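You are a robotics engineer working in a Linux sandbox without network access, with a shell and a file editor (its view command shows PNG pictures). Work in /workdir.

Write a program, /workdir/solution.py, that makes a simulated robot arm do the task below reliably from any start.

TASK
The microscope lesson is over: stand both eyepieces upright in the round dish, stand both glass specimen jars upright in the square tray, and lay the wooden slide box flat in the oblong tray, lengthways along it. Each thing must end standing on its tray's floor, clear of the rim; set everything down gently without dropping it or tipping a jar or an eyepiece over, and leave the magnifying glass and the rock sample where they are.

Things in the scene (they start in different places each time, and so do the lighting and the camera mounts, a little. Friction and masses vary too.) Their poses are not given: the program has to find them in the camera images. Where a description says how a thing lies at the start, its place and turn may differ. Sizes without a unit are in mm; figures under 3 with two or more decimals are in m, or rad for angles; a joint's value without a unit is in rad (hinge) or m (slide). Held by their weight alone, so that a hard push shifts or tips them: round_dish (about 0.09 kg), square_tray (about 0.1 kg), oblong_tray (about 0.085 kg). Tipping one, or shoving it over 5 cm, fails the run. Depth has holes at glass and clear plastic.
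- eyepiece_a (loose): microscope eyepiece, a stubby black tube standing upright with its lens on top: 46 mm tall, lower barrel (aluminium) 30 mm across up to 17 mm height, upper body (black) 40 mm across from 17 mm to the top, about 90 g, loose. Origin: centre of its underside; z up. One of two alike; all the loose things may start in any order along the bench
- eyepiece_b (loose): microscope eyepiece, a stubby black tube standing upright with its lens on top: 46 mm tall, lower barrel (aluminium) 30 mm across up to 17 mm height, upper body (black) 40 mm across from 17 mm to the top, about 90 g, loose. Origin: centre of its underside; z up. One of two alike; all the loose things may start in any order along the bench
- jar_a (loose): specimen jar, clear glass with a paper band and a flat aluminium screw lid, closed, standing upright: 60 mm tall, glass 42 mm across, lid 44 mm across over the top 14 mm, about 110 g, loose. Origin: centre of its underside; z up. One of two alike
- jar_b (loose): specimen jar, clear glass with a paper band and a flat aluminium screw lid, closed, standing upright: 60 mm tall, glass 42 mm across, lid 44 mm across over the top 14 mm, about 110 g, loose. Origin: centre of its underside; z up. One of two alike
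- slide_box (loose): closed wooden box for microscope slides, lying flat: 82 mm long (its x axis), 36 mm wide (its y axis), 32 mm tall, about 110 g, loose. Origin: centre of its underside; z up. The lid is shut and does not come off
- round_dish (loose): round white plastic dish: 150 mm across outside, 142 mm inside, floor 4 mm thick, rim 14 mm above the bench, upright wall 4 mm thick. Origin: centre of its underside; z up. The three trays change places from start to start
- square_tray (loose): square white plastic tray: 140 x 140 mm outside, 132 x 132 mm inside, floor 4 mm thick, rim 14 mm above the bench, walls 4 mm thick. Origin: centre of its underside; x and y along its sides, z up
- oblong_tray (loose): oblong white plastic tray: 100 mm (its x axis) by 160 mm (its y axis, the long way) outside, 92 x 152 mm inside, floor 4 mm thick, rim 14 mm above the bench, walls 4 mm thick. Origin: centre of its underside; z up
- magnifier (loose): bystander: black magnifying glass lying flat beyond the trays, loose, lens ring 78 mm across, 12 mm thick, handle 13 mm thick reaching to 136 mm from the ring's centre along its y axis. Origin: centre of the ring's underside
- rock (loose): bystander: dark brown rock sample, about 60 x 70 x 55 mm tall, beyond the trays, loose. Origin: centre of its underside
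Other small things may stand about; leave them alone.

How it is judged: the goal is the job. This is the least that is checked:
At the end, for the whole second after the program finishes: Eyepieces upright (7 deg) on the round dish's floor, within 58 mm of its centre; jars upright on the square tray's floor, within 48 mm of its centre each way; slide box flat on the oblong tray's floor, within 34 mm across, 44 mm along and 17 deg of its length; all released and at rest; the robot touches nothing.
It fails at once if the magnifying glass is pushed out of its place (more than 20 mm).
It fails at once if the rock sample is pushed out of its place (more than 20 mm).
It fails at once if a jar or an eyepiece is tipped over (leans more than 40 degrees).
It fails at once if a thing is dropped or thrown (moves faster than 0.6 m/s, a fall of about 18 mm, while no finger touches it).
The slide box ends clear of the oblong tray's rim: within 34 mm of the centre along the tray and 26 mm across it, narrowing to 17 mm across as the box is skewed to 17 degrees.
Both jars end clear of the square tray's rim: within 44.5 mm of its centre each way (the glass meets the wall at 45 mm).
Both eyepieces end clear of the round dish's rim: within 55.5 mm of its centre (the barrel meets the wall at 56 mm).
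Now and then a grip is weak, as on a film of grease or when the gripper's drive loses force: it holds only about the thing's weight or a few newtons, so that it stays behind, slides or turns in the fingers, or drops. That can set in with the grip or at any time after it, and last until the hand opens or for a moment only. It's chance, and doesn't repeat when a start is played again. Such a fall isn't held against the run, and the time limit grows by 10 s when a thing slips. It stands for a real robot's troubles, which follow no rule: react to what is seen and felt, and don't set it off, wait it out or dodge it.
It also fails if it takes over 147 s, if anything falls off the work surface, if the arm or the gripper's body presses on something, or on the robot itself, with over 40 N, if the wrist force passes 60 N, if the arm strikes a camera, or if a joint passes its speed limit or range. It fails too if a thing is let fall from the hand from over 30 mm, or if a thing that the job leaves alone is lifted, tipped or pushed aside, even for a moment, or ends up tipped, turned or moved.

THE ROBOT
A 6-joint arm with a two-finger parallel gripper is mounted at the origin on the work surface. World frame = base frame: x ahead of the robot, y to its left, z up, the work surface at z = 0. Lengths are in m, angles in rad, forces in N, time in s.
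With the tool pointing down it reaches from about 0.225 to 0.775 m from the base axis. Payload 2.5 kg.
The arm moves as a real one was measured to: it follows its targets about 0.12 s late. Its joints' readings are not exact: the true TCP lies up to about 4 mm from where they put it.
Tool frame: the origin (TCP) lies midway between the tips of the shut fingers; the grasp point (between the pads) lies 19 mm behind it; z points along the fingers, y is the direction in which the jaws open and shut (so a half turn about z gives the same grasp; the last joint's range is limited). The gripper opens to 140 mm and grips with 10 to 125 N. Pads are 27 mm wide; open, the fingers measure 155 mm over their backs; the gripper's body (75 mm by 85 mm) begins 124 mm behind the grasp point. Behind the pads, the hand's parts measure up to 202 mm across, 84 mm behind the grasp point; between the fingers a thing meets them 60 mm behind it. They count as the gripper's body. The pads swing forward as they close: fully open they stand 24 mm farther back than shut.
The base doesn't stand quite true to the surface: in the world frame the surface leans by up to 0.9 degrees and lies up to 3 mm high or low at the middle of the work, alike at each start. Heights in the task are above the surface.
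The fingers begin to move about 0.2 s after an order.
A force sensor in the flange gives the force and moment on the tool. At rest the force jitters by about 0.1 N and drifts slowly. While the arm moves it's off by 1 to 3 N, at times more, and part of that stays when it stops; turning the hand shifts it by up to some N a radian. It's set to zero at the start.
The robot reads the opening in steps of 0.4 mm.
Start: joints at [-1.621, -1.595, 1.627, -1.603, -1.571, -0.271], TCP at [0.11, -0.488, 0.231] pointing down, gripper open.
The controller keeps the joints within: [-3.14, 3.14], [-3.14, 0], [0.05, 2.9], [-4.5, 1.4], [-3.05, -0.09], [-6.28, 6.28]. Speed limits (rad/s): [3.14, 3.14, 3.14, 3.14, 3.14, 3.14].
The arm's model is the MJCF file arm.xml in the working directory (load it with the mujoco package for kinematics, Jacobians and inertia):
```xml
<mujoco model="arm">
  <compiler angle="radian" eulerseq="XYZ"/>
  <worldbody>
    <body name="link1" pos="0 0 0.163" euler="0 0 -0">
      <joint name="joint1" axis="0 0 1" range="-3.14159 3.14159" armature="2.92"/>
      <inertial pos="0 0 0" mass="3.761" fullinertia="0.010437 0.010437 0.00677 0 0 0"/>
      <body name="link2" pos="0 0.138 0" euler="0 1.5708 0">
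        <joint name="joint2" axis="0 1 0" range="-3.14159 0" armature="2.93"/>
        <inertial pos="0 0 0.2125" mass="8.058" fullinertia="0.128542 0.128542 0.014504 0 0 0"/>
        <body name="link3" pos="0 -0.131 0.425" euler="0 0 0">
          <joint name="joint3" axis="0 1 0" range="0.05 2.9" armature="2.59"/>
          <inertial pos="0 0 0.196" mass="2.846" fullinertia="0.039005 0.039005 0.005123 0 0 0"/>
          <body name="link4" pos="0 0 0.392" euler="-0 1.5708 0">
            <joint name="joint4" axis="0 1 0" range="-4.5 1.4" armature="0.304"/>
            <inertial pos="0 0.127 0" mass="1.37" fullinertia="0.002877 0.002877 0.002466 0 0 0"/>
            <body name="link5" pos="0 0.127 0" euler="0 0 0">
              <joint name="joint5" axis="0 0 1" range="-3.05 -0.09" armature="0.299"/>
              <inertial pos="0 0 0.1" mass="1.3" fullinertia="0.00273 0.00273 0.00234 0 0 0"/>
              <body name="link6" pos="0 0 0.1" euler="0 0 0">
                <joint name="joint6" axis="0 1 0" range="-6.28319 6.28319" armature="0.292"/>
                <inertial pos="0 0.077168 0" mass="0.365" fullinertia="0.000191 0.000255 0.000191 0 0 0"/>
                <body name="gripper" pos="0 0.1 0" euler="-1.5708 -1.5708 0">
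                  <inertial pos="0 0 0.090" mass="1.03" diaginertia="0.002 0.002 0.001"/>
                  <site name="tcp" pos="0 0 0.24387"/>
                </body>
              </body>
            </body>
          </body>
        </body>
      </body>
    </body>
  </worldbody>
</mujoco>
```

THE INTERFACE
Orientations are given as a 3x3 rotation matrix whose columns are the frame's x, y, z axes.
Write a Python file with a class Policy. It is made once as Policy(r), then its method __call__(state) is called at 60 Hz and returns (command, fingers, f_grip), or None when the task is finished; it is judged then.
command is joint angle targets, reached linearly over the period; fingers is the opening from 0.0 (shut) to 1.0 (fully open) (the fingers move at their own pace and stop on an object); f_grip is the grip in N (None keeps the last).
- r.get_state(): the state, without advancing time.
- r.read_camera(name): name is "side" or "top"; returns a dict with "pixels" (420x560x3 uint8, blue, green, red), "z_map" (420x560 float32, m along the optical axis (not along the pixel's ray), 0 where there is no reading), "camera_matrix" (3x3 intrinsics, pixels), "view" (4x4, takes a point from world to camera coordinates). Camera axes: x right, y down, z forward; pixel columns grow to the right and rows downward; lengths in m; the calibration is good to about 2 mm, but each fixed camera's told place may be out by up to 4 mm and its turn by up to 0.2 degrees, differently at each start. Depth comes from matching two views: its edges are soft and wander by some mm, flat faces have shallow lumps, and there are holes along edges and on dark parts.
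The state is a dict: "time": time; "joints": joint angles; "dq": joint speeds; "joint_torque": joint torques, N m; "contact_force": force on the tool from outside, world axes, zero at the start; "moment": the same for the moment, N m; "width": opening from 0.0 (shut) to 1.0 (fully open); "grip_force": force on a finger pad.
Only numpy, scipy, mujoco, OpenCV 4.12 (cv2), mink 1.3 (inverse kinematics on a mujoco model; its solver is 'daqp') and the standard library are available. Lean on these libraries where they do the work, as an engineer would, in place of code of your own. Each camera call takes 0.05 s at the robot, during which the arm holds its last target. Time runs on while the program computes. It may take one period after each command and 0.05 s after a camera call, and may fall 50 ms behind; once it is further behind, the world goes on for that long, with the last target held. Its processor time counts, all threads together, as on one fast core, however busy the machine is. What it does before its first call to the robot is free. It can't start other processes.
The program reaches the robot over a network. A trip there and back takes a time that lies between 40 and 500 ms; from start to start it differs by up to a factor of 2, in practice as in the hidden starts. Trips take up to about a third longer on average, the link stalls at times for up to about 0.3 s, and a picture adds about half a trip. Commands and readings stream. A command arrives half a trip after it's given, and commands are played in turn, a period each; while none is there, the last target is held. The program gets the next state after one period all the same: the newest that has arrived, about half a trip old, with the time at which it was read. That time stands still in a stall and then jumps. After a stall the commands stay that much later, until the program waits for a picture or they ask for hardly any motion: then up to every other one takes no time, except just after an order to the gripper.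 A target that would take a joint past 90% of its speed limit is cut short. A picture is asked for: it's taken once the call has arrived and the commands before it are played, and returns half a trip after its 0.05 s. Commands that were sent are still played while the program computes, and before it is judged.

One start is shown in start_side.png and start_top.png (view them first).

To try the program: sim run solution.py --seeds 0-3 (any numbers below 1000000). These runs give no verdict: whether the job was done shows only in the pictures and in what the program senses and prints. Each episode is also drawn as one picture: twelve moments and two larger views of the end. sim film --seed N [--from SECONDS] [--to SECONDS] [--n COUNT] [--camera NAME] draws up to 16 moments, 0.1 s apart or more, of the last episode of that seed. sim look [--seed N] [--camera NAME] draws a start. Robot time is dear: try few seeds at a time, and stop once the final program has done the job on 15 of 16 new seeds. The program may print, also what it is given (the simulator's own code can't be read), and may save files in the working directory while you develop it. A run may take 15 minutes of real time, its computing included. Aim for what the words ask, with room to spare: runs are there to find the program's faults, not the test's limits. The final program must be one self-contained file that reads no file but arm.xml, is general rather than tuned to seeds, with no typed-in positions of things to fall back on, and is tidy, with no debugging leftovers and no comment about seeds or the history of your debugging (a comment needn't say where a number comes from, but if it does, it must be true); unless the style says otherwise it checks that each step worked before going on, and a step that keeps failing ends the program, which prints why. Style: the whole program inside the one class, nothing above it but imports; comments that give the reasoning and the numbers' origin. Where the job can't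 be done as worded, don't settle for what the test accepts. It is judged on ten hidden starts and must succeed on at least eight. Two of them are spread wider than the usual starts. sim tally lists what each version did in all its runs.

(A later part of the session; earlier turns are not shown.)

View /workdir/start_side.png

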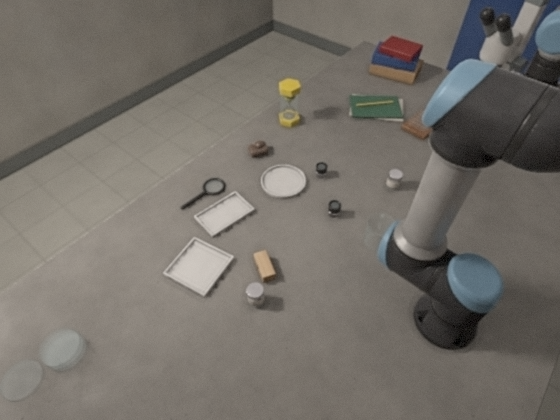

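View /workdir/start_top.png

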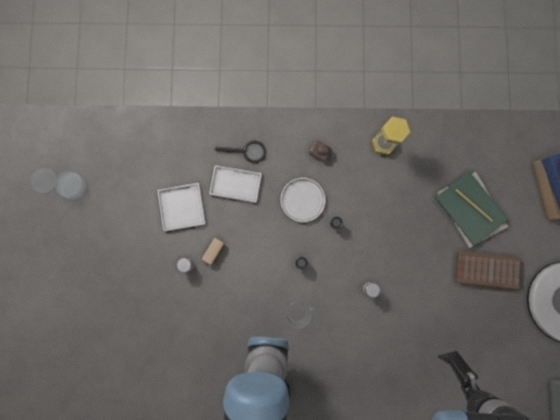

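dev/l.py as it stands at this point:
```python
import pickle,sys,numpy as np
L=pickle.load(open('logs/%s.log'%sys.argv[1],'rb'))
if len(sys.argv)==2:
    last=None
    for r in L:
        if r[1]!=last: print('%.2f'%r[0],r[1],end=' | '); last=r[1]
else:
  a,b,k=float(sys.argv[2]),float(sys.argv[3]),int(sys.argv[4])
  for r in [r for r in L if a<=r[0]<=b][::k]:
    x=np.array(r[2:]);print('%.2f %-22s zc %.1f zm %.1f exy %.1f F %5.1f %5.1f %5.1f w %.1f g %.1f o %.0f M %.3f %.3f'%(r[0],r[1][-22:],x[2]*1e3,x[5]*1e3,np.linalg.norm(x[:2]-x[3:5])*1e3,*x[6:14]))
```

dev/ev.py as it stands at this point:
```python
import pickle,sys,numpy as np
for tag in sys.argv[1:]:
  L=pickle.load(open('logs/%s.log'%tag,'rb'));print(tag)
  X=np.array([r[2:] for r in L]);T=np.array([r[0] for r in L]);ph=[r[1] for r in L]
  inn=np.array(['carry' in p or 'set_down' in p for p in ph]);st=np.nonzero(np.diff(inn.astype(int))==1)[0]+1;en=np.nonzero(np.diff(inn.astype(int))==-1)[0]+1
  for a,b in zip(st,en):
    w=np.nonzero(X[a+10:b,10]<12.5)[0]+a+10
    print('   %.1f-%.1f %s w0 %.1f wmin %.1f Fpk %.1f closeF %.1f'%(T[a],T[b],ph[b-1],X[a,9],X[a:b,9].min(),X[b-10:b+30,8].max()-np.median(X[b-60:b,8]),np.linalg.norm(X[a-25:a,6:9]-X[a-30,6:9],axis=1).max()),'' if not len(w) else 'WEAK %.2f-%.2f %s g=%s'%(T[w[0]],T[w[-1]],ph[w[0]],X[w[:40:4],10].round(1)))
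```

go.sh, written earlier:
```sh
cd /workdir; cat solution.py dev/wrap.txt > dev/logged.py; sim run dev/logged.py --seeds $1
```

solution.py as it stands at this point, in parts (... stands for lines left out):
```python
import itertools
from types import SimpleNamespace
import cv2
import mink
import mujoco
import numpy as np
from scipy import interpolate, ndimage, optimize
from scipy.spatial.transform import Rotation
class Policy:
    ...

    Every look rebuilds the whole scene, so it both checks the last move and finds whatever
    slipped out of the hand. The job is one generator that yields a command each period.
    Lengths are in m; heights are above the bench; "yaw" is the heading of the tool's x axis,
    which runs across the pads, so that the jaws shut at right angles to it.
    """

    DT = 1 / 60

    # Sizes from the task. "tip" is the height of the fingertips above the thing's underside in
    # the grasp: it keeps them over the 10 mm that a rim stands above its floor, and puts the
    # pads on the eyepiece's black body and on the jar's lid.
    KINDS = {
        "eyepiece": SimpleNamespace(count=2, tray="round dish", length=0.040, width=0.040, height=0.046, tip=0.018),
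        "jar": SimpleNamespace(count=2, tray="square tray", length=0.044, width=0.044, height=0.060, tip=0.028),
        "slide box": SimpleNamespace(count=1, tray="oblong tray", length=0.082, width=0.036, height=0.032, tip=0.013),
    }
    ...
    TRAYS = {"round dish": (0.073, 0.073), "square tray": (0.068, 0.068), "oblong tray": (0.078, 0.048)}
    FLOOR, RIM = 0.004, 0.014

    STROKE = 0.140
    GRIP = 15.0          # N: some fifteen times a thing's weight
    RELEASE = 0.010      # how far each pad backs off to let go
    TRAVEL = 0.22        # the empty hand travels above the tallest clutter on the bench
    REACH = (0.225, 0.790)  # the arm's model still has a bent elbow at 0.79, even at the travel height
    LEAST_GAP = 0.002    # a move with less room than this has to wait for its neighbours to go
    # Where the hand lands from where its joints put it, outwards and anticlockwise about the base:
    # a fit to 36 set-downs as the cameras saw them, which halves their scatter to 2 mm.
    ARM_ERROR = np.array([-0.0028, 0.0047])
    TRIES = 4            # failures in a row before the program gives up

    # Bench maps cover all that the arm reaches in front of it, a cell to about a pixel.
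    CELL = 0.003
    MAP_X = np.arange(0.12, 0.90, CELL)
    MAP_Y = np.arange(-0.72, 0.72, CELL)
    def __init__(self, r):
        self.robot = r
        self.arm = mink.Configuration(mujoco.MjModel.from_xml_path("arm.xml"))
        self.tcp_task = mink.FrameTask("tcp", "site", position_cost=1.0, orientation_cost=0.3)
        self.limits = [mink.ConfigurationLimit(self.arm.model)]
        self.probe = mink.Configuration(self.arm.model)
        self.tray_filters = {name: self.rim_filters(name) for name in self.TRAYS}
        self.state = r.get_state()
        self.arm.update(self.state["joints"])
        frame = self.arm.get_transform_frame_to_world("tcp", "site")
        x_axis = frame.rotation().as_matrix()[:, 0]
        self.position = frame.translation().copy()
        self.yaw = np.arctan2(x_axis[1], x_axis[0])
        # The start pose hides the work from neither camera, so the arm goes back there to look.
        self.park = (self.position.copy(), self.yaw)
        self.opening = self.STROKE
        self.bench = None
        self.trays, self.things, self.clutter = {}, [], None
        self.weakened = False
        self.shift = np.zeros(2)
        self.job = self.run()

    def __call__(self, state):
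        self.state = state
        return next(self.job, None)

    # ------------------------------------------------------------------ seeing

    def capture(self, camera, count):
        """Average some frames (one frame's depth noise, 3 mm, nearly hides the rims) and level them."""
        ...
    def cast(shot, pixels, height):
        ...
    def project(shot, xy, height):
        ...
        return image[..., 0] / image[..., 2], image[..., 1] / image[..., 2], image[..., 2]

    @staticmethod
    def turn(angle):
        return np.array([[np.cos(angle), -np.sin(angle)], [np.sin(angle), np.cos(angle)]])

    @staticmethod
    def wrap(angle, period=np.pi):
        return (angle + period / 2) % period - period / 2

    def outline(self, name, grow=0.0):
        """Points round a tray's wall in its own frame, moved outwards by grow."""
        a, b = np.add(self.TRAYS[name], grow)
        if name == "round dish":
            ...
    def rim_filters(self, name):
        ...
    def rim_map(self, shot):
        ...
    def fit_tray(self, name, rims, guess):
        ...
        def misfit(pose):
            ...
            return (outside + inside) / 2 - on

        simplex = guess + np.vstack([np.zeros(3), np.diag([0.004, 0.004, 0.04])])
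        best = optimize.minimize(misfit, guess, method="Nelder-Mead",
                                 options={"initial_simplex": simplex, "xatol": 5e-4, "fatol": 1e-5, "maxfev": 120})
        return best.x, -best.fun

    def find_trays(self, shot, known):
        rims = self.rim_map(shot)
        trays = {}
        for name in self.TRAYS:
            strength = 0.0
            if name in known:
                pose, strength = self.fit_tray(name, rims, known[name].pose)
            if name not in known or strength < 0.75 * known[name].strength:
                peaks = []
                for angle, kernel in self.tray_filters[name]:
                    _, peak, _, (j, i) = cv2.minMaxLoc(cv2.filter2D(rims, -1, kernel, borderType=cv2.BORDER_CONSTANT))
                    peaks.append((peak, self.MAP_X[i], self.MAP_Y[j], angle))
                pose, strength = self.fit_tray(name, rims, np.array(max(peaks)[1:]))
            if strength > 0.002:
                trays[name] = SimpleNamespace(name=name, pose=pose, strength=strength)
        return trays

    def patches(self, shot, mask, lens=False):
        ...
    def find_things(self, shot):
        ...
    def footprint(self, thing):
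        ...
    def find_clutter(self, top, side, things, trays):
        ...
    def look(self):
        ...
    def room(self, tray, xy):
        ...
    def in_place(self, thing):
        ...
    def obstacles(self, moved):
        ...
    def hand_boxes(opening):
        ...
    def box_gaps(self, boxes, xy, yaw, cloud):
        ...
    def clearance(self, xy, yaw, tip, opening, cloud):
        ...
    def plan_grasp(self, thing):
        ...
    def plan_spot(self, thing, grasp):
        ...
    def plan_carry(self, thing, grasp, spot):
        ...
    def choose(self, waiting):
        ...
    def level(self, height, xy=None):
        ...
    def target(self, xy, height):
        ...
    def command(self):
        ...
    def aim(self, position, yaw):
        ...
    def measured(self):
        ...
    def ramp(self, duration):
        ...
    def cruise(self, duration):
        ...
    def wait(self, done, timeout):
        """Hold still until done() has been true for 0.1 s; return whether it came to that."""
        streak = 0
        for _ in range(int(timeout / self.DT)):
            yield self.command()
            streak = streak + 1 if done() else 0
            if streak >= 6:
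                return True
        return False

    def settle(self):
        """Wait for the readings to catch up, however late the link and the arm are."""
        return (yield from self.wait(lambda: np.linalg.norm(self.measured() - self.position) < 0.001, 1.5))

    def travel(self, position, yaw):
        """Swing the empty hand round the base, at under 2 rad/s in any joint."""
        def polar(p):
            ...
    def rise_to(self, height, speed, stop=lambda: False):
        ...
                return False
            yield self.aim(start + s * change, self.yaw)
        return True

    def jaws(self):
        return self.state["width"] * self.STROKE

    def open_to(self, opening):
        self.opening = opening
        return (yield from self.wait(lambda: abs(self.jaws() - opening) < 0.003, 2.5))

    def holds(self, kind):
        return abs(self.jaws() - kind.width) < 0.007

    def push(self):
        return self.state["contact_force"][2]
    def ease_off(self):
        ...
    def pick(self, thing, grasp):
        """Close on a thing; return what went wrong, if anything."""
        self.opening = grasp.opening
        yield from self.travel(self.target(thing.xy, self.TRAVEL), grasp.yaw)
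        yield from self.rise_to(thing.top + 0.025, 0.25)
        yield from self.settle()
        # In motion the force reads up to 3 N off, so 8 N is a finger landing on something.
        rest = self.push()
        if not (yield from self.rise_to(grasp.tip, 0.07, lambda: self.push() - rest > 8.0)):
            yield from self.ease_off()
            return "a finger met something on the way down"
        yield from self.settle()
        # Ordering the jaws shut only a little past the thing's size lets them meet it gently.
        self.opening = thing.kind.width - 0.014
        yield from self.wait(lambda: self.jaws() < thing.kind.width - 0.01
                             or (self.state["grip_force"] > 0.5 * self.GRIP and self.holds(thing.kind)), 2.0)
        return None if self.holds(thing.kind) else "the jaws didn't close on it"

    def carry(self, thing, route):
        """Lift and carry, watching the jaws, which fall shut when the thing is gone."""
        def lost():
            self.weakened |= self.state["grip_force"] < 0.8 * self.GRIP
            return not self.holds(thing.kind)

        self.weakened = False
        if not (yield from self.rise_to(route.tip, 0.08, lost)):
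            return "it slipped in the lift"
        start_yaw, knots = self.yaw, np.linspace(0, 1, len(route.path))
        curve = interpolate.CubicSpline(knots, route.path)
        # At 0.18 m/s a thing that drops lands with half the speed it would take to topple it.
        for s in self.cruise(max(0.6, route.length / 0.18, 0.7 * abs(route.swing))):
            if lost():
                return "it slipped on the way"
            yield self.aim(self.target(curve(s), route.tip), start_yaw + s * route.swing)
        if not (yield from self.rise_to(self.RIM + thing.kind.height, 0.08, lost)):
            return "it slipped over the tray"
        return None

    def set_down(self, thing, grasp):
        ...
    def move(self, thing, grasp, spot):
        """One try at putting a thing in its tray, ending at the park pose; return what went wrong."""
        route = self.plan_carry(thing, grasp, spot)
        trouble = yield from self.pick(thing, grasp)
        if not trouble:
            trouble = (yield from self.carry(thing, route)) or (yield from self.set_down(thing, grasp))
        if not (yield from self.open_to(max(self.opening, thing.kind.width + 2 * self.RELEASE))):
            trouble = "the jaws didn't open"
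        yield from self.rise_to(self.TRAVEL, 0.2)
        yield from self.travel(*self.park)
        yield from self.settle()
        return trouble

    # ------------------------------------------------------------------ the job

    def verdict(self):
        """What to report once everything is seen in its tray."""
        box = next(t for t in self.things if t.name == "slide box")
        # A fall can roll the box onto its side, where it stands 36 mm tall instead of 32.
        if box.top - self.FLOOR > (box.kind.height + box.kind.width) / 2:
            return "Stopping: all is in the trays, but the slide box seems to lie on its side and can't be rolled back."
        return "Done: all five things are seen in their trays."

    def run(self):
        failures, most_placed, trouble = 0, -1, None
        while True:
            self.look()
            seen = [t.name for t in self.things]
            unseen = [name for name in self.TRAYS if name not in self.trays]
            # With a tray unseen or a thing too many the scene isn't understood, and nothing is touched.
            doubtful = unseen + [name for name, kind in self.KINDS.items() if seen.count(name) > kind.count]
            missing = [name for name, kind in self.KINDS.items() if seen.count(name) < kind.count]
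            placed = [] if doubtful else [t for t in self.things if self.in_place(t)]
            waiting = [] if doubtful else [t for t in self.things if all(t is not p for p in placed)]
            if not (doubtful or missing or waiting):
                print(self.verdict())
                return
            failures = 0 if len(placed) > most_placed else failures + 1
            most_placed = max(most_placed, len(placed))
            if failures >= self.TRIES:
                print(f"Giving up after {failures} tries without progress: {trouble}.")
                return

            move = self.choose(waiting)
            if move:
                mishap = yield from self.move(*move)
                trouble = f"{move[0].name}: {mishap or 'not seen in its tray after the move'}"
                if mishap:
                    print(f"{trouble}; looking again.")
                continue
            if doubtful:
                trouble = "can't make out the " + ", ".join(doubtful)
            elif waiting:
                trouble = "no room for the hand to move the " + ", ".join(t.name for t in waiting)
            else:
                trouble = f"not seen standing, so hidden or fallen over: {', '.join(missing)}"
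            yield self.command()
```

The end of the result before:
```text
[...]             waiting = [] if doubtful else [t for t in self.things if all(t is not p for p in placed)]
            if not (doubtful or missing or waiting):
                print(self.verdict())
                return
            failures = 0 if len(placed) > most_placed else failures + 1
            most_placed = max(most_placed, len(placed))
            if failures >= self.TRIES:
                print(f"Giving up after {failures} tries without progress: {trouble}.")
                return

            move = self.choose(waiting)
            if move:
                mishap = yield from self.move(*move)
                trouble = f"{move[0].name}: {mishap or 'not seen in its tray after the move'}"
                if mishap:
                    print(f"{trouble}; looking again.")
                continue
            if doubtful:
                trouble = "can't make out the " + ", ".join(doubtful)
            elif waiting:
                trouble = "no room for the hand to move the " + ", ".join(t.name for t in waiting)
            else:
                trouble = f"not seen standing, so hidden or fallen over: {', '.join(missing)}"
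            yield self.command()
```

```bash
cd /workdir; sim film --seed 25 --from 22.7 --to 23.9 --n 12 --camera side; python dev/l.py 15818_17304 22.7 23.8 3
python - <<'E'
s=open('solution.py').read()
def rep(a,b):
    global s
    assert a in s,a
    s=s.replace(a,b)
rep('''        # Ordering the jaws shut only a little past the thing's size lets them meet it gently.
        self.opening = thing.kind.width - 0.014
''','''        # At their own pace the jaws would knock a thing that stands off centre, so they are led shut
        # slowly, to 14 mm past its size: far enough to show when it is missing.
        for self.opening in np.linspace(grasp.opening, thing.kind.width - 0.014, int(0.7 / self.DT)):
            yield self.command()
''')
rep("        for self.opening in np.linspace(grasp.opening, thing.kind.width - 0.014, int(0.7 / self.DT)):\n","        for opening in np.linspace(grasp.opening, thing.kind.width - 0.014, int(0.7 / self.DT)):\n            self.opening = opening\n")
rep("        # At 0.18 m/s a thing that drops lands with half the speed it would take to topple it.\n","        # An even pace keeps the top speed low, and with it the chance that a thing topples if it drops.\n")
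rep("route.length / 0.18","route.length / 0.16")
rep('''    def wrap(angle, period=np.pi):
        return (angle + period / 2) % period - period / 2''','''    def wrap(angle):
        """The least equivalent turn: half a turn changes neither the hand nor the things."""
        return (angle + np.pi / 2) % np.pi - np.pi / 2''')
rep("The start pose hides the work from neither camera, so the arm goes back there to look.","In the start pose the arm is out of the top camera's way, so it goes back there to look.")
rep('''    # Where the hand lands from where its joints put it, outwards and anticlockwise about the base:
    # a fit to 36 set-downs as the cameras saw them, which halves their scatter to 2 mm.
''','''    # How far the cameras see the hand land from where its joints put it, outwards and anticlockwise
    # about the base: a calibration from 36 set-downs, which halved their error to 2 mm rms.
''')
s=s.replace("rise_to","go_to_height")
rep('''        if not (yield from self.open_to(max(self.opening, thing.kind.width + 2 * self.RELEASE))):
            trouble = "the jaws didn't open"
''','''        yield from self.let_go(thing.kind)
''')
rep('''    def open_to(self, opening):
        self.opening = opening
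        return (yield from self.wait(lambda: abs(self.jaws() - opening) < 0.003, 2.5))
''','''    def let_go(self, kind):
        self.opening = max(self.opening, kind.width + 2 * self.RELEASE)
        yield from self.wait(lambda: self.jaws() > self.opening - 0.003, 3.0)
        if self.jaws() < kind.width + 0.003:
            raise self.GiveUp("the jaws don't open, so the hand can't withdraw")
''')
rep('''        return next(self.job, None)
''','''        try:
            return next(self.job, None)
        except self.GiveUp as reason:
            print(f"Giving up: {reason}.")
            return None
''')
rep('''    DT = 1 / 60
''','''    class GiveUp(Exception):
        """The job can't be finished; the message says why."""

    DT = 1 / 60
''')
a=s.index("    def verdict(");b=s.index("    def run(")
s=s[:a]+'''    def check_box_is_flat(self):
        """A fall can roll the box onto its side, where it stands 36 mm tall instead of 32."""
        box = next(t for t in self.things if t.name == "slide box")
        if box.top - self.FLOOR > (box.kind.height + box.kind.width) / 2:
            raise self.GiveUp("all is in the trays, but the slide box seems to lie on its side")

'''+s[b:]
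rep('''                print(self.verdict())
''','''                self.check_box_is_flat()
                print("Done: all five things are seen in their trays.")
''')
rep('''                print(f"Giving up after {failures} tries without progress: {trouble}.")
                return
''','''                raise self.GiveUp(f"{failures} tries without progress ({trouble})")
''')
rep('''        """Hold still until done() has been true for 0.1 s; return whether it came to that."""''','''        """Hold still until done() has been true for 0.1 s, or the time is up."""''')
rep('''            if streak >= 6:
                return True
        return False
''','''            if streak >= 6:
                return
''')
rep('''        return (yield from self.wait(lambda: np.linalg.norm(self.measured() - self.position) < 0.001, 1.5))
''','''        yield from self.wait(lambda: np.linalg.norm(self.measured() - self.position) < 0.001, 1.5)
        if np.linalg.norm(self.measured() - self.position) > 0.010:
            raise self.GiveUp("the arm doesn't get to where it is sent")
''')
rep("            if strength > 0.002:","            # A true rim stands out by 4 to 5 mm in the soft depth; half of that is asked for.\n            if strength > 0.002:")
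rep('''    def find_trays(self, shot, known):
''','''    def find_trays(self, shot, known):
        """Follow each tray from the last look, or search the whole bench if its rim isn't there."""
''')
open('solution.py','w').write(s)
E
sed -n '/def footprint/,/def plan_spot/p' solution.py; awk 'length>120' solution.py
```

```text
picture: /workdir/pics/part_0_25.png
22.71 move/carry             zc 66.4 zm 66.3 exy 27.5 F  -0.3  -1.2  -0.5 w 39.3 g 15.1 o 26 M -0.105 0.003
22.76 move/carry             zc 66.3 zm 66.3 exy 29.7 F   0.7  -1.4  -0.6 w 39.3 g 15.1 o 26 M -0.084 -0.004
22.81 move/carry             zc 66.3 zm 66.3 exy 30.9 F   0.2  -0.2  -0.1 w 39.3 g 15.1 o 26 M -0.056 -0.007
22.86 move/carry             zc 66.2 zm 66.3 exy 31.4 F  -0.3  -0.3  -0.6 w 39.3 g 15.1 o 26 M -0.031 -0.003
22.91 move/carry             zc 66.2 zm 66.3 exy 31.7 F   0.3  -0.6  -1.0 w 39.3 g 15.1 o 26 M -0.000 -0.006
22.96 move/carry             zc 66.1 zm 66.2 exy 31.8 F  -0.2  -1.0  -1.4 w 39.3 g 15.1 o 26 M 0.006 0.006
23.01 move/carry             zc 66.1 zm 66.2 exy 31.9 F  -0.0  -0.8  -0.5 w 42.6 g 0.0 o 26 M 0.016 0.008
23.06 move/carry             zc 66.0 zm 66.2 exy 31.9 F   0.2   0.2  -0.6 w 43.0 g 0.0 o 26 M 0.006 0.000
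23.11 move/carry             zc 66.0 zm 66.2 exy 31.9 F   0.8  -0.7  -0.2 w 43.0 g 0.0 o 26 M 0.011 0.003
23.16 move/carry             zc 65.9 zm 66.1 exy 31.9 F   0.5  -1.0   0.2 w 43.0 g 0.0 o 26 M 0.025 0.002
23.21 move/carry             zc 65.9 zm 66.1 exy 31.9 F   0.4  -0.6  -0.2 w 40.8 g 0.0 o 26 M 0.016 0.005
23.26 move/open_to/wait      zc 65.9 zm 66.1 exy 26.0 F   0.1  -0.7  -0.5 w 28.8 g 0.0 o 60 M 0.007 0.007
23.31 move/open_to/wait      zc 65.9 zm 66.0 exy 17.0 F  -0.1  -0.6  -0.1 w 26.2 g 0.0 o 60 M 0.013 -0.005
23.36 move/open_to/wait      zc 65.9 zm 66.0 exy 8.8 F  -0.1   1.0  -0.8 w 26.2 g 0.0 o 60 M 0.322 0.019
23.41 move/open_to/wait      zc 65.9 zm 66.0 exy 3.8 F  -0.2   0.7   0.7 w 26.2 g 0.0 o 60 M 0.221 0.023
23.46 move/open_to/wait      zc 65.9 zm 66.1 exy 1.6 F   0.2   0.7   0.7 w 26.2 g 0.0 o 60 M 0.112 0.019
23.51 move/open_to/wait      zc 65.9 zm 66.0 exy 0.6 F   0.1   0.2   0.5 w 28.4 g 0.0 o 60 M 0.039 0.010
23.56 move/open_to/wait      zc 65.9 zm 66.0 exy 0.2 F  -0.0  -0.2   0.7 w 40.0 g 0.0 o 60 M 0.053 0.008
23.61 move/open_to/wait      zc 65.9 zm 65.9 exy 0.1 F   0.4  -0.1   0.9 w 52.4 g 0.0 o 60 M 0.025 0.006
23.66 move/open_to/wait      zc 65.9 zm 65.9 exy 0.0 F   0.2  -0.0   0.5 w 59.8 g 0.0 o 60 M 0.003 -0.009
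23.71 move/open_to/wait      zc 65.9 zm 65.9 exy 0.0 F  -0.2  -0.3   0.5 w 59.8 g 0.0 o 60 M 0.010 0.002
23.76 move/rise_to           zc 66.0 zm 65.9 exy 0.0 F  -0.0  -0.4   0.6 w 59.8 g 0.0 o 60 M 0.016 -0.006
    def footprint(self, thing):
        """Points round the edge of a thing's top."""
        half = np.array([thing.kind.length, thing.kind.width]) / 2
        ring = np.c_[np.cos(np.arange(40) * np.pi / 20), np.sin(np.arange(40) * np.pi / 20)]
        if thing.name == "slide box":
            ring /= abs(ring).max(1, keepdims=True)
        edge = thing.xy + (ring * half) @ self.turn(thing.yaw).T
        return np.c_[edge, np.full(len(edge), max(thing.top, thing.kind.height))]

    def find_clutter(self, top, side, things, trays):
        """Points (x, y, height) on everything but the loose things of the job."""
        arm = ndimage.binary_dilation(top.height > self.TRAVEL - 0.02, iterations=5)
        solid = (cv2.medianBlur(top.height.astype(np.float32), 3) > 0.008) & ~top.hole & ~arm
        clouds = [np.c_[top.points[solid][:, :2], top.height[solid]]]
        # Glass gives no depth: it may be anywhere along a blind ray that the side camera can't see through.
        blind = top.hole & ~arm
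        for level in np.arange(0.02, 0.11, 0.02):
            xy = self.cast(top, blind, level)
            cols, rows, depth = self.project(side, xy + 2 * self.shift, level)
            pixels = (np.clip(rows, 0, side.hole.shape[0] - 1).astype(int),
                      np.clip(cols, 0, side.hole.shape[1] - 1).astype(int))
            hidden = side.hole[pixels] | (side.depth[pixels] < depth + 0.005)
            clouds.append(np.c_[xy[hidden], np.full(hidden.sum(), level)])
        cloud = np.vstack(clouds)
        cloud[:, :2] += self.shift
        cloud = cloud[(cloud[:, 0] > self.MAP_X[0]) & (np.linalg.norm(cloud[:, :2], axis=1) < self.REACH[1] + 0.15)]
        for thing in things:
            local = (cloud[:, :2] - thing.xy) @ self.turn(thing.yaw)
            own = (abs(local) < np.array([thing.kind.length, thing.kind.width]) / 2 + 0.012).all(1)
            cloud = cloud[~own]
        rims = []
        for tray in trays.values():
            cloud = cloud[(self.room(tray, cloud[:, :2]) < -0.012) | (cloud[:, 2] > self.RIM + 0.008)]
            rims.append(np.c_[self.outline(tray.name) @ self.turn(tray.yaw).T + tray.xy, np.full(160, self.RIM)])
        return np.vstack([cloud, *rims])

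    def look(self):
        """Rebuild the scene from both cameras."""
        top, side = self.capture("top", 4), self.capture("side", 2)
        self.trays = self.find_trays(top, self.trays)
        if self.bench is None and len(self.trays) == len(self.TRAYS):
            # The cameras' told poses err independently, so the truth is likeliest midway between them.
            rims = self.rim_map(side)
            apart = [self.fit_tray(t.name, rims, t.pose)[0][:2] - t.pose[:2] for t in self.trays.values()]
            self.shift = np.median(apart, axis=0) / 2
            self.bench = (top.plane + side.plane) / 2
        for tray in self.trays.values():
            tray.xy, tray.yaw = tray.pose[:2] + self.shift, tray.pose[2]
        self.things = self.find_things(top)
        self.clutter = self.find_clutter(top, side, self.things, self.trays)

    # ------------------------------------------------------------------ planning

    def room(self, tray, xy):
        """Distance from points to the inside of a tray's wall, negative beyond it."""
        local = (xy - tray.xy) @ self.turn(tray.yaw)
        inner = np.array(self.TRAYS[tray.name]) - 0.002
        if tray.name == "round dish":
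            return inner[0] - np.linalg.norm(local, axis=-1)
        return (inner - abs(local)).min(-1)

    def in_place(self, thing):
        """Whether a thing stands in its tray with more room than the cameras' error (8 mm is ample)."""
        tray = self.trays[thing.kind.tray]
        if self.room(tray, self.footprint(thing)[:, :2]).min() < 0.008:
            return False
        if thing.name == "slide box":
            return abs(self.wrap(thing.yaw - tray.yaw)) < np.radians(8)
        # One that fell into the middle has to make way for its twin.
        twins_in = all(self.room(tray, t.xy) > thing.kind.width / 2 for t in self.things if t.name == thing.name)
        return twins_in or np.linalg.norm(thing.xy - tray.xy) > 0.018

    def obstacles(self, moved):
        return np.vstack([self.clutter] + [self.footprint(t) for t in self.things if t is not moved])

    @staticmethod
    def hand_boxes(opening):
        """The hand as boxes: half size along the tool's x and y, and underside above the fingertips.

        The pads (27 mm wide, 7.5 mm thick), the widest part (202 mm) and the body are the task's
        figures; the two boxes between them allow for the fingers' links spreading towards the knuckles.
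        """
        back = opening / 2 + 0.0075
        return np.array([[0.0135, back, 0.0], [0.018, back + 0.014, 0.030], [0.020, back + 0.030, 0.060],
                         [0.020, 0.101, 0.085], [0.043, 0.043, 0.140]])

    def box_gaps(self, boxes, xy, yaw, cloud):
        """Level distance from each box (rows) to each point (columns)."""
        local = abs((cloud[:, :2] - xy) @ self.turn(yaw))
        return np.linalg.norm(np.maximum(local - boxes[:, None, :2], 0), axis=-1)

    def clearance(self, xy, yaw, tip, opening, cloud):
        """Least level gap round the hand with its tips at a height, counted up to 25 mm."""
        boxes = self.hand_boxes(opening)
        cloud = cloud[np.linalg.norm(cloud[:, :2] - xy, axis=1) < 0.13]
        reaches = cloud[:, 2] + 0.003 > tip + boxes[:, 2:]
        return self.box_gaps(boxes, xy, yaw, cloud)[reaches].min(initial=0.025)

    def plan_grasp(self, thing):
        """The yaw, opening and height with most room: the play beside the thing counts like a gap."""
        kind, cloud = thing.kind, self.obstacles(thing)
        in_tray = any(self.room(tray, thing.xy) > 0 for tray in self.trays.values())
        underside = max(self.FLOOR if in_tray else 0.0, thing.top - kind.height)
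        radial = np.arctan2(thing.xy[1], thing.xy[0])
        yaws = [thing.yaw] if thing.name == "slide box" else radial + np.radians(np.arange(-90, 90, 7.5))
        options = []
        # Close by a rim the box is taken 5 mm higher, though that leaves less of it between the pads.
        for hold, cost in [(kind.tip, 0.0)] + [(kind.tip + 0.005, 0.012)] * (thing.name == "slide box"):
            for yaw, play in itertools.product(yaws, (0.018, 0.014, 0.010, 0.008)):
                opening = kind.width + 2 * play
                gap = self.clearance(thing.xy, yaw, underside + hold, opening, cloud)
                score = min(gap, play) + 0.2 * gap - cost - 0.0005 * abs(self.wrap(yaw - radial))
                options.append(SimpleNamespace(score=score if gap > self.LEAST_GAP else -1.0, gap=gap, yaw=yaw,
                                               opening=opening, hold=hold, tip=underside + hold))
        return max(options, key=lambda o: o.score)

    def plan_spot(self, thing, grasp):
```

View /workdir/pics/part_0_25.png

```bash
cd /workdir; sh dev/go.sh 26-29 | tee dev/o.txt | grep -v drawn; python dev/ev.py $(grep TAG dev/o.txt | awk '{print $2}')
```

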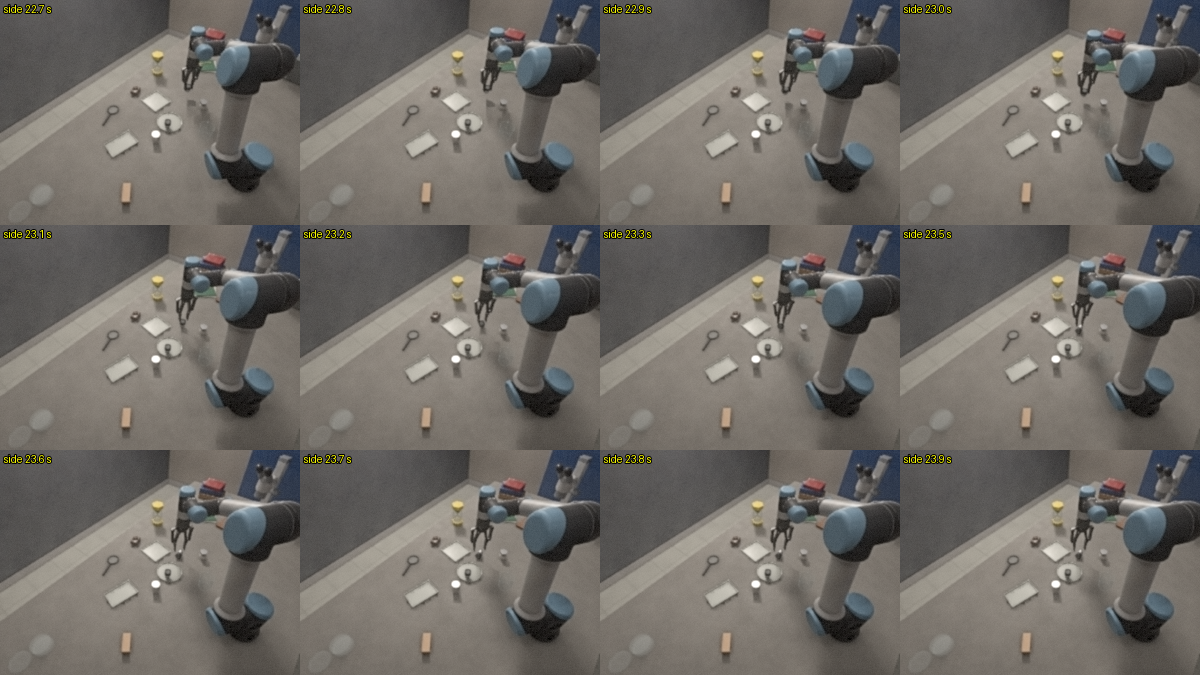

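```text
seed 26: ran (93.48 s, 3.67 s of it while the program computed)
  peaks (forces smoothed over 0.04 s; joint_speed as a share of its limit): {'wrist_N': 5.02, 'joint_speed': 0.6}
  printed:
    TAG 16044_26675
    shift [3.6 0.7] bench [-0.5 -4.5 -2.1]
      t=19.4 eyepiece err(pad,jaw) [-1.   0.6] top 48 gaps 25 20 touch -4.0 jjees
      t=36.7 jar err(pad,jaw) [-0.6  0. ] top 64 gaps 25 21 touch -4.0 jjees
      t=55.9 jar err(pad,jaw) [-3.9 -0.1] top 62 gaps 25 21 touch 1.3 jjees
      t=72.5 slide box err(pad,jaw) [1.5 1. ] top 37 gaps 25 25 touch 0.9 jjees
      t=91.3 eyepiece err(pad,jaw) [0.3 1.7] top 47 gaps 25 20 touch -0.8 jjees
    Done: all five things are seen in their trays.
seed 27: ran (92.67 s, 3.49 s of it while the program computed)
  peaks (forces smoothed over 0.04 s; joint_speed as a share of its limit): {'wrist_N': 5.35, 'joint_speed': 0.61}
  printed:
    TAG 16044_26679
    shift [-1.3  1.6] bench [-1.2 -8.1 -2. ]
      t=17.7 jar err(pad,jaw) [-0.1 -3.7] top 64 gaps 25 21 touch 1.2 jjees
      t=36.3 jar err(pad,jaw) [ 3.7 -1.5] top 63 gaps 25 18 touch -4.0 jjees
      t=52.5 eyepiece err(pad,jaw) [-0.2 -2.6] top 49 gaps 25 20 touch -0.2 jjees
      t=68.3 slide box err(pad,jaw) [0.5 1.8] top 36 gaps 25 25 touch 2.5 jjees
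      t=90.4 eyepiece err(pad,jaw) [-2.8 -0.1] top 47 gaps 25 20 touch -1.5 jjees
    Done: all five things are seen in their trays.
seed 28: ran (95.62 s, 4.61 s of it while the program computed)
  peaks (forces smoothed over 0.04 s; joint_speed as a share of its limit): {'wrist_N': 4.72, 'joint_speed': 0.61}
  printed:
    TAG 16044_26677
    shift [ 1.5 -0.7] bench [-0.9 -6.  -1.5]
      t=17.7 jar err(pad,jaw) [-1.9  3.5] top 63 gaps 25 21 touch 1.6 jjees
      t=34.4 slide box err(pad,jaw) [2.7 0.5] top 37 gaps 25 25 touch 1.2 jjees
      t=52.7 jar err(pad,jaw) [-2.7 -0.8] top 63 gaps 25 21 touch 0.4 jjees
      t=72.0 eyepiece err(pad,jaw) [-0.2  0.8] top 47 gaps 25 20 touch 0.2 jjees
      t=93.4 eyepiece err(pad,jaw) [-2.6 -0.4] top 48 gaps 20 20 touch -0.1 jjees
    Done: all five things are seen in their trays.
seed 29: ran (101.95 s, 3.74 s of it while the program computed)
  peaks (forces smoothed over 0.04 s; joint_speed as a share of its limit): {'wrist_N': 7.85, 'joint_speed': 0.6}
  printed:
    TAG 16044_26680
    shift [-0.5  0.1] bench [-2.6 -5.  -2.8]
      t=17.7 eyepiece err(pad,jaw) [-0.6  1.9] top 48 gaps 25 20 touch 0.4 jjees
      t=34.1 jar err(pad,jaw) [-0.8 -0.7] top 64 gaps 25 21 touch 0.4 jjees
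      t=50.2 jar err(pad,jaw) [-2.4  0.1] top 64 gaps 25 20 touch 1.1 jjees
    slide box: it slipped in the lift; looking again.
      t=60.6 slide box err(pad,jaw) [414.1  71.3] top 31 gaps 25 25  jjees
      t=79.2 slide box err(pad,jaw) [2.1 3.1] top 36 gaps 25 25 touch 0.7 jjees
      t=99.7 eyepiece err(pad,jaw) [-0.1 -0.8] top 49 gaps 25 20 touch 12.2 jjees
    Done: all five things are seen in their trays.
4 run
16044_26675
   7.7-15.4 move/set_down/set_down/settle/wait w0 39.3 wmin 39.3 Fpk 0.4 closeF 1.6 
   24.9-33.4 move/set_down/set_down/settle/wait w0 43.0 wmin 43.0 Fpk 0.2 closeF 1.5 
   43.1-52.6 move/set_down/set_down/ease_off w0 43.0 wmin 43.0 Fpk 4.9 closeF 6.7 
   61.8-69.4 move/set_down/set_down/ease_off w0 35.9 wmin 35.5 Fpk 5.0 closeF 6.7 
   77.3-87.4 move/set_down/set_down/ease_off w0 39.3 wmin 39.3 Fpk 5.4 closeF 7.4 
16044_26679
   6.8-13.8 move/set_down/set_down/ease_off w0 43.0 wmin 43.0 Fpk 5.7 closeF 7.3 
   24.0-32.5 move/set_down/set_down/settle/wait w0 43.0 wmin 43.0 Fpk 0.3 closeF 6.1 
   42.1-49.5 move/set_down/set_down/ease_off w0 39.3 wmin 39.3 Fpk 5.0 closeF 8.0 
   57.6-64.5 move/set_down/set_down/ease_off w0 35.2 wmin 35.2 Fpk 5.1 closeF 13.4 
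   75.0-86.6 move/set_down/set_down/ease_off w0 39.3 wmin 39.3 Fpk 5.2 closeF 8.2 
16044_26677
   7.0-14.4 move/set_down/set_down/ease_off w0 43.0 wmin 43.0 Fpk 5.4 closeF 7.4 
   23.9-30.4 move/set_down/set_down/ease_off w0 35.5 wmin 35.5 Fpk 5.8 closeF 6.6 
   39.8-49.0 move/set_down/set_down/ease_off w0 43.0 wmin 43.0 Fpk 5.7 closeF 6.9 
   59.3-68.8 move/set_down/set_down/ease_off w0 39.3 wmin 39.3 Fpk 6.0 closeF 9.1 
   78.6-89.4 move/set_down/set_down/ease_off w0 39.3 wmin 39.3 Fpk 5.7 closeF 8.6 
16044_26680
   6.9-13.6 move/set_down/set_down/ease_off w0 39.3 wmin 39.3 Fpk 5.1 closeF 8.6 
   23.7-30.6 move/set_down/set_down/ease_off w0 43.0 wmin 43.0 Fpk 5.5 closeF 6.4 
   39.2-46.8 move/set_down/set_down/ease_off w0 43.0 wmin 43.0 Fpk 5.6 closeF 3.1 
   56.3-56.9 move/carry/go_to_height w0 35.2 wmin 32.9 Fpk 1.2 closeF 13.1 WEAK 56.44-56.86 move/carry/go_to_height g=[7.9 5.5 5.3 4.9 4.4 3.9 3.5]
   66.6-75.2 move/set_down/set_down/ease_off w0 35.5 wmin 35.5 Fpk 5.4 closeF 4.4 
   84.4-95.7 move/set_down/set_down/ease_off w0 39.3 wmin 38.5 Fpk 10.1 closeF 7.3 WEAK 84.59-84.88 move/carry/go_to_height g=[6.6 2.7 2.5 2.3 2. ]
```

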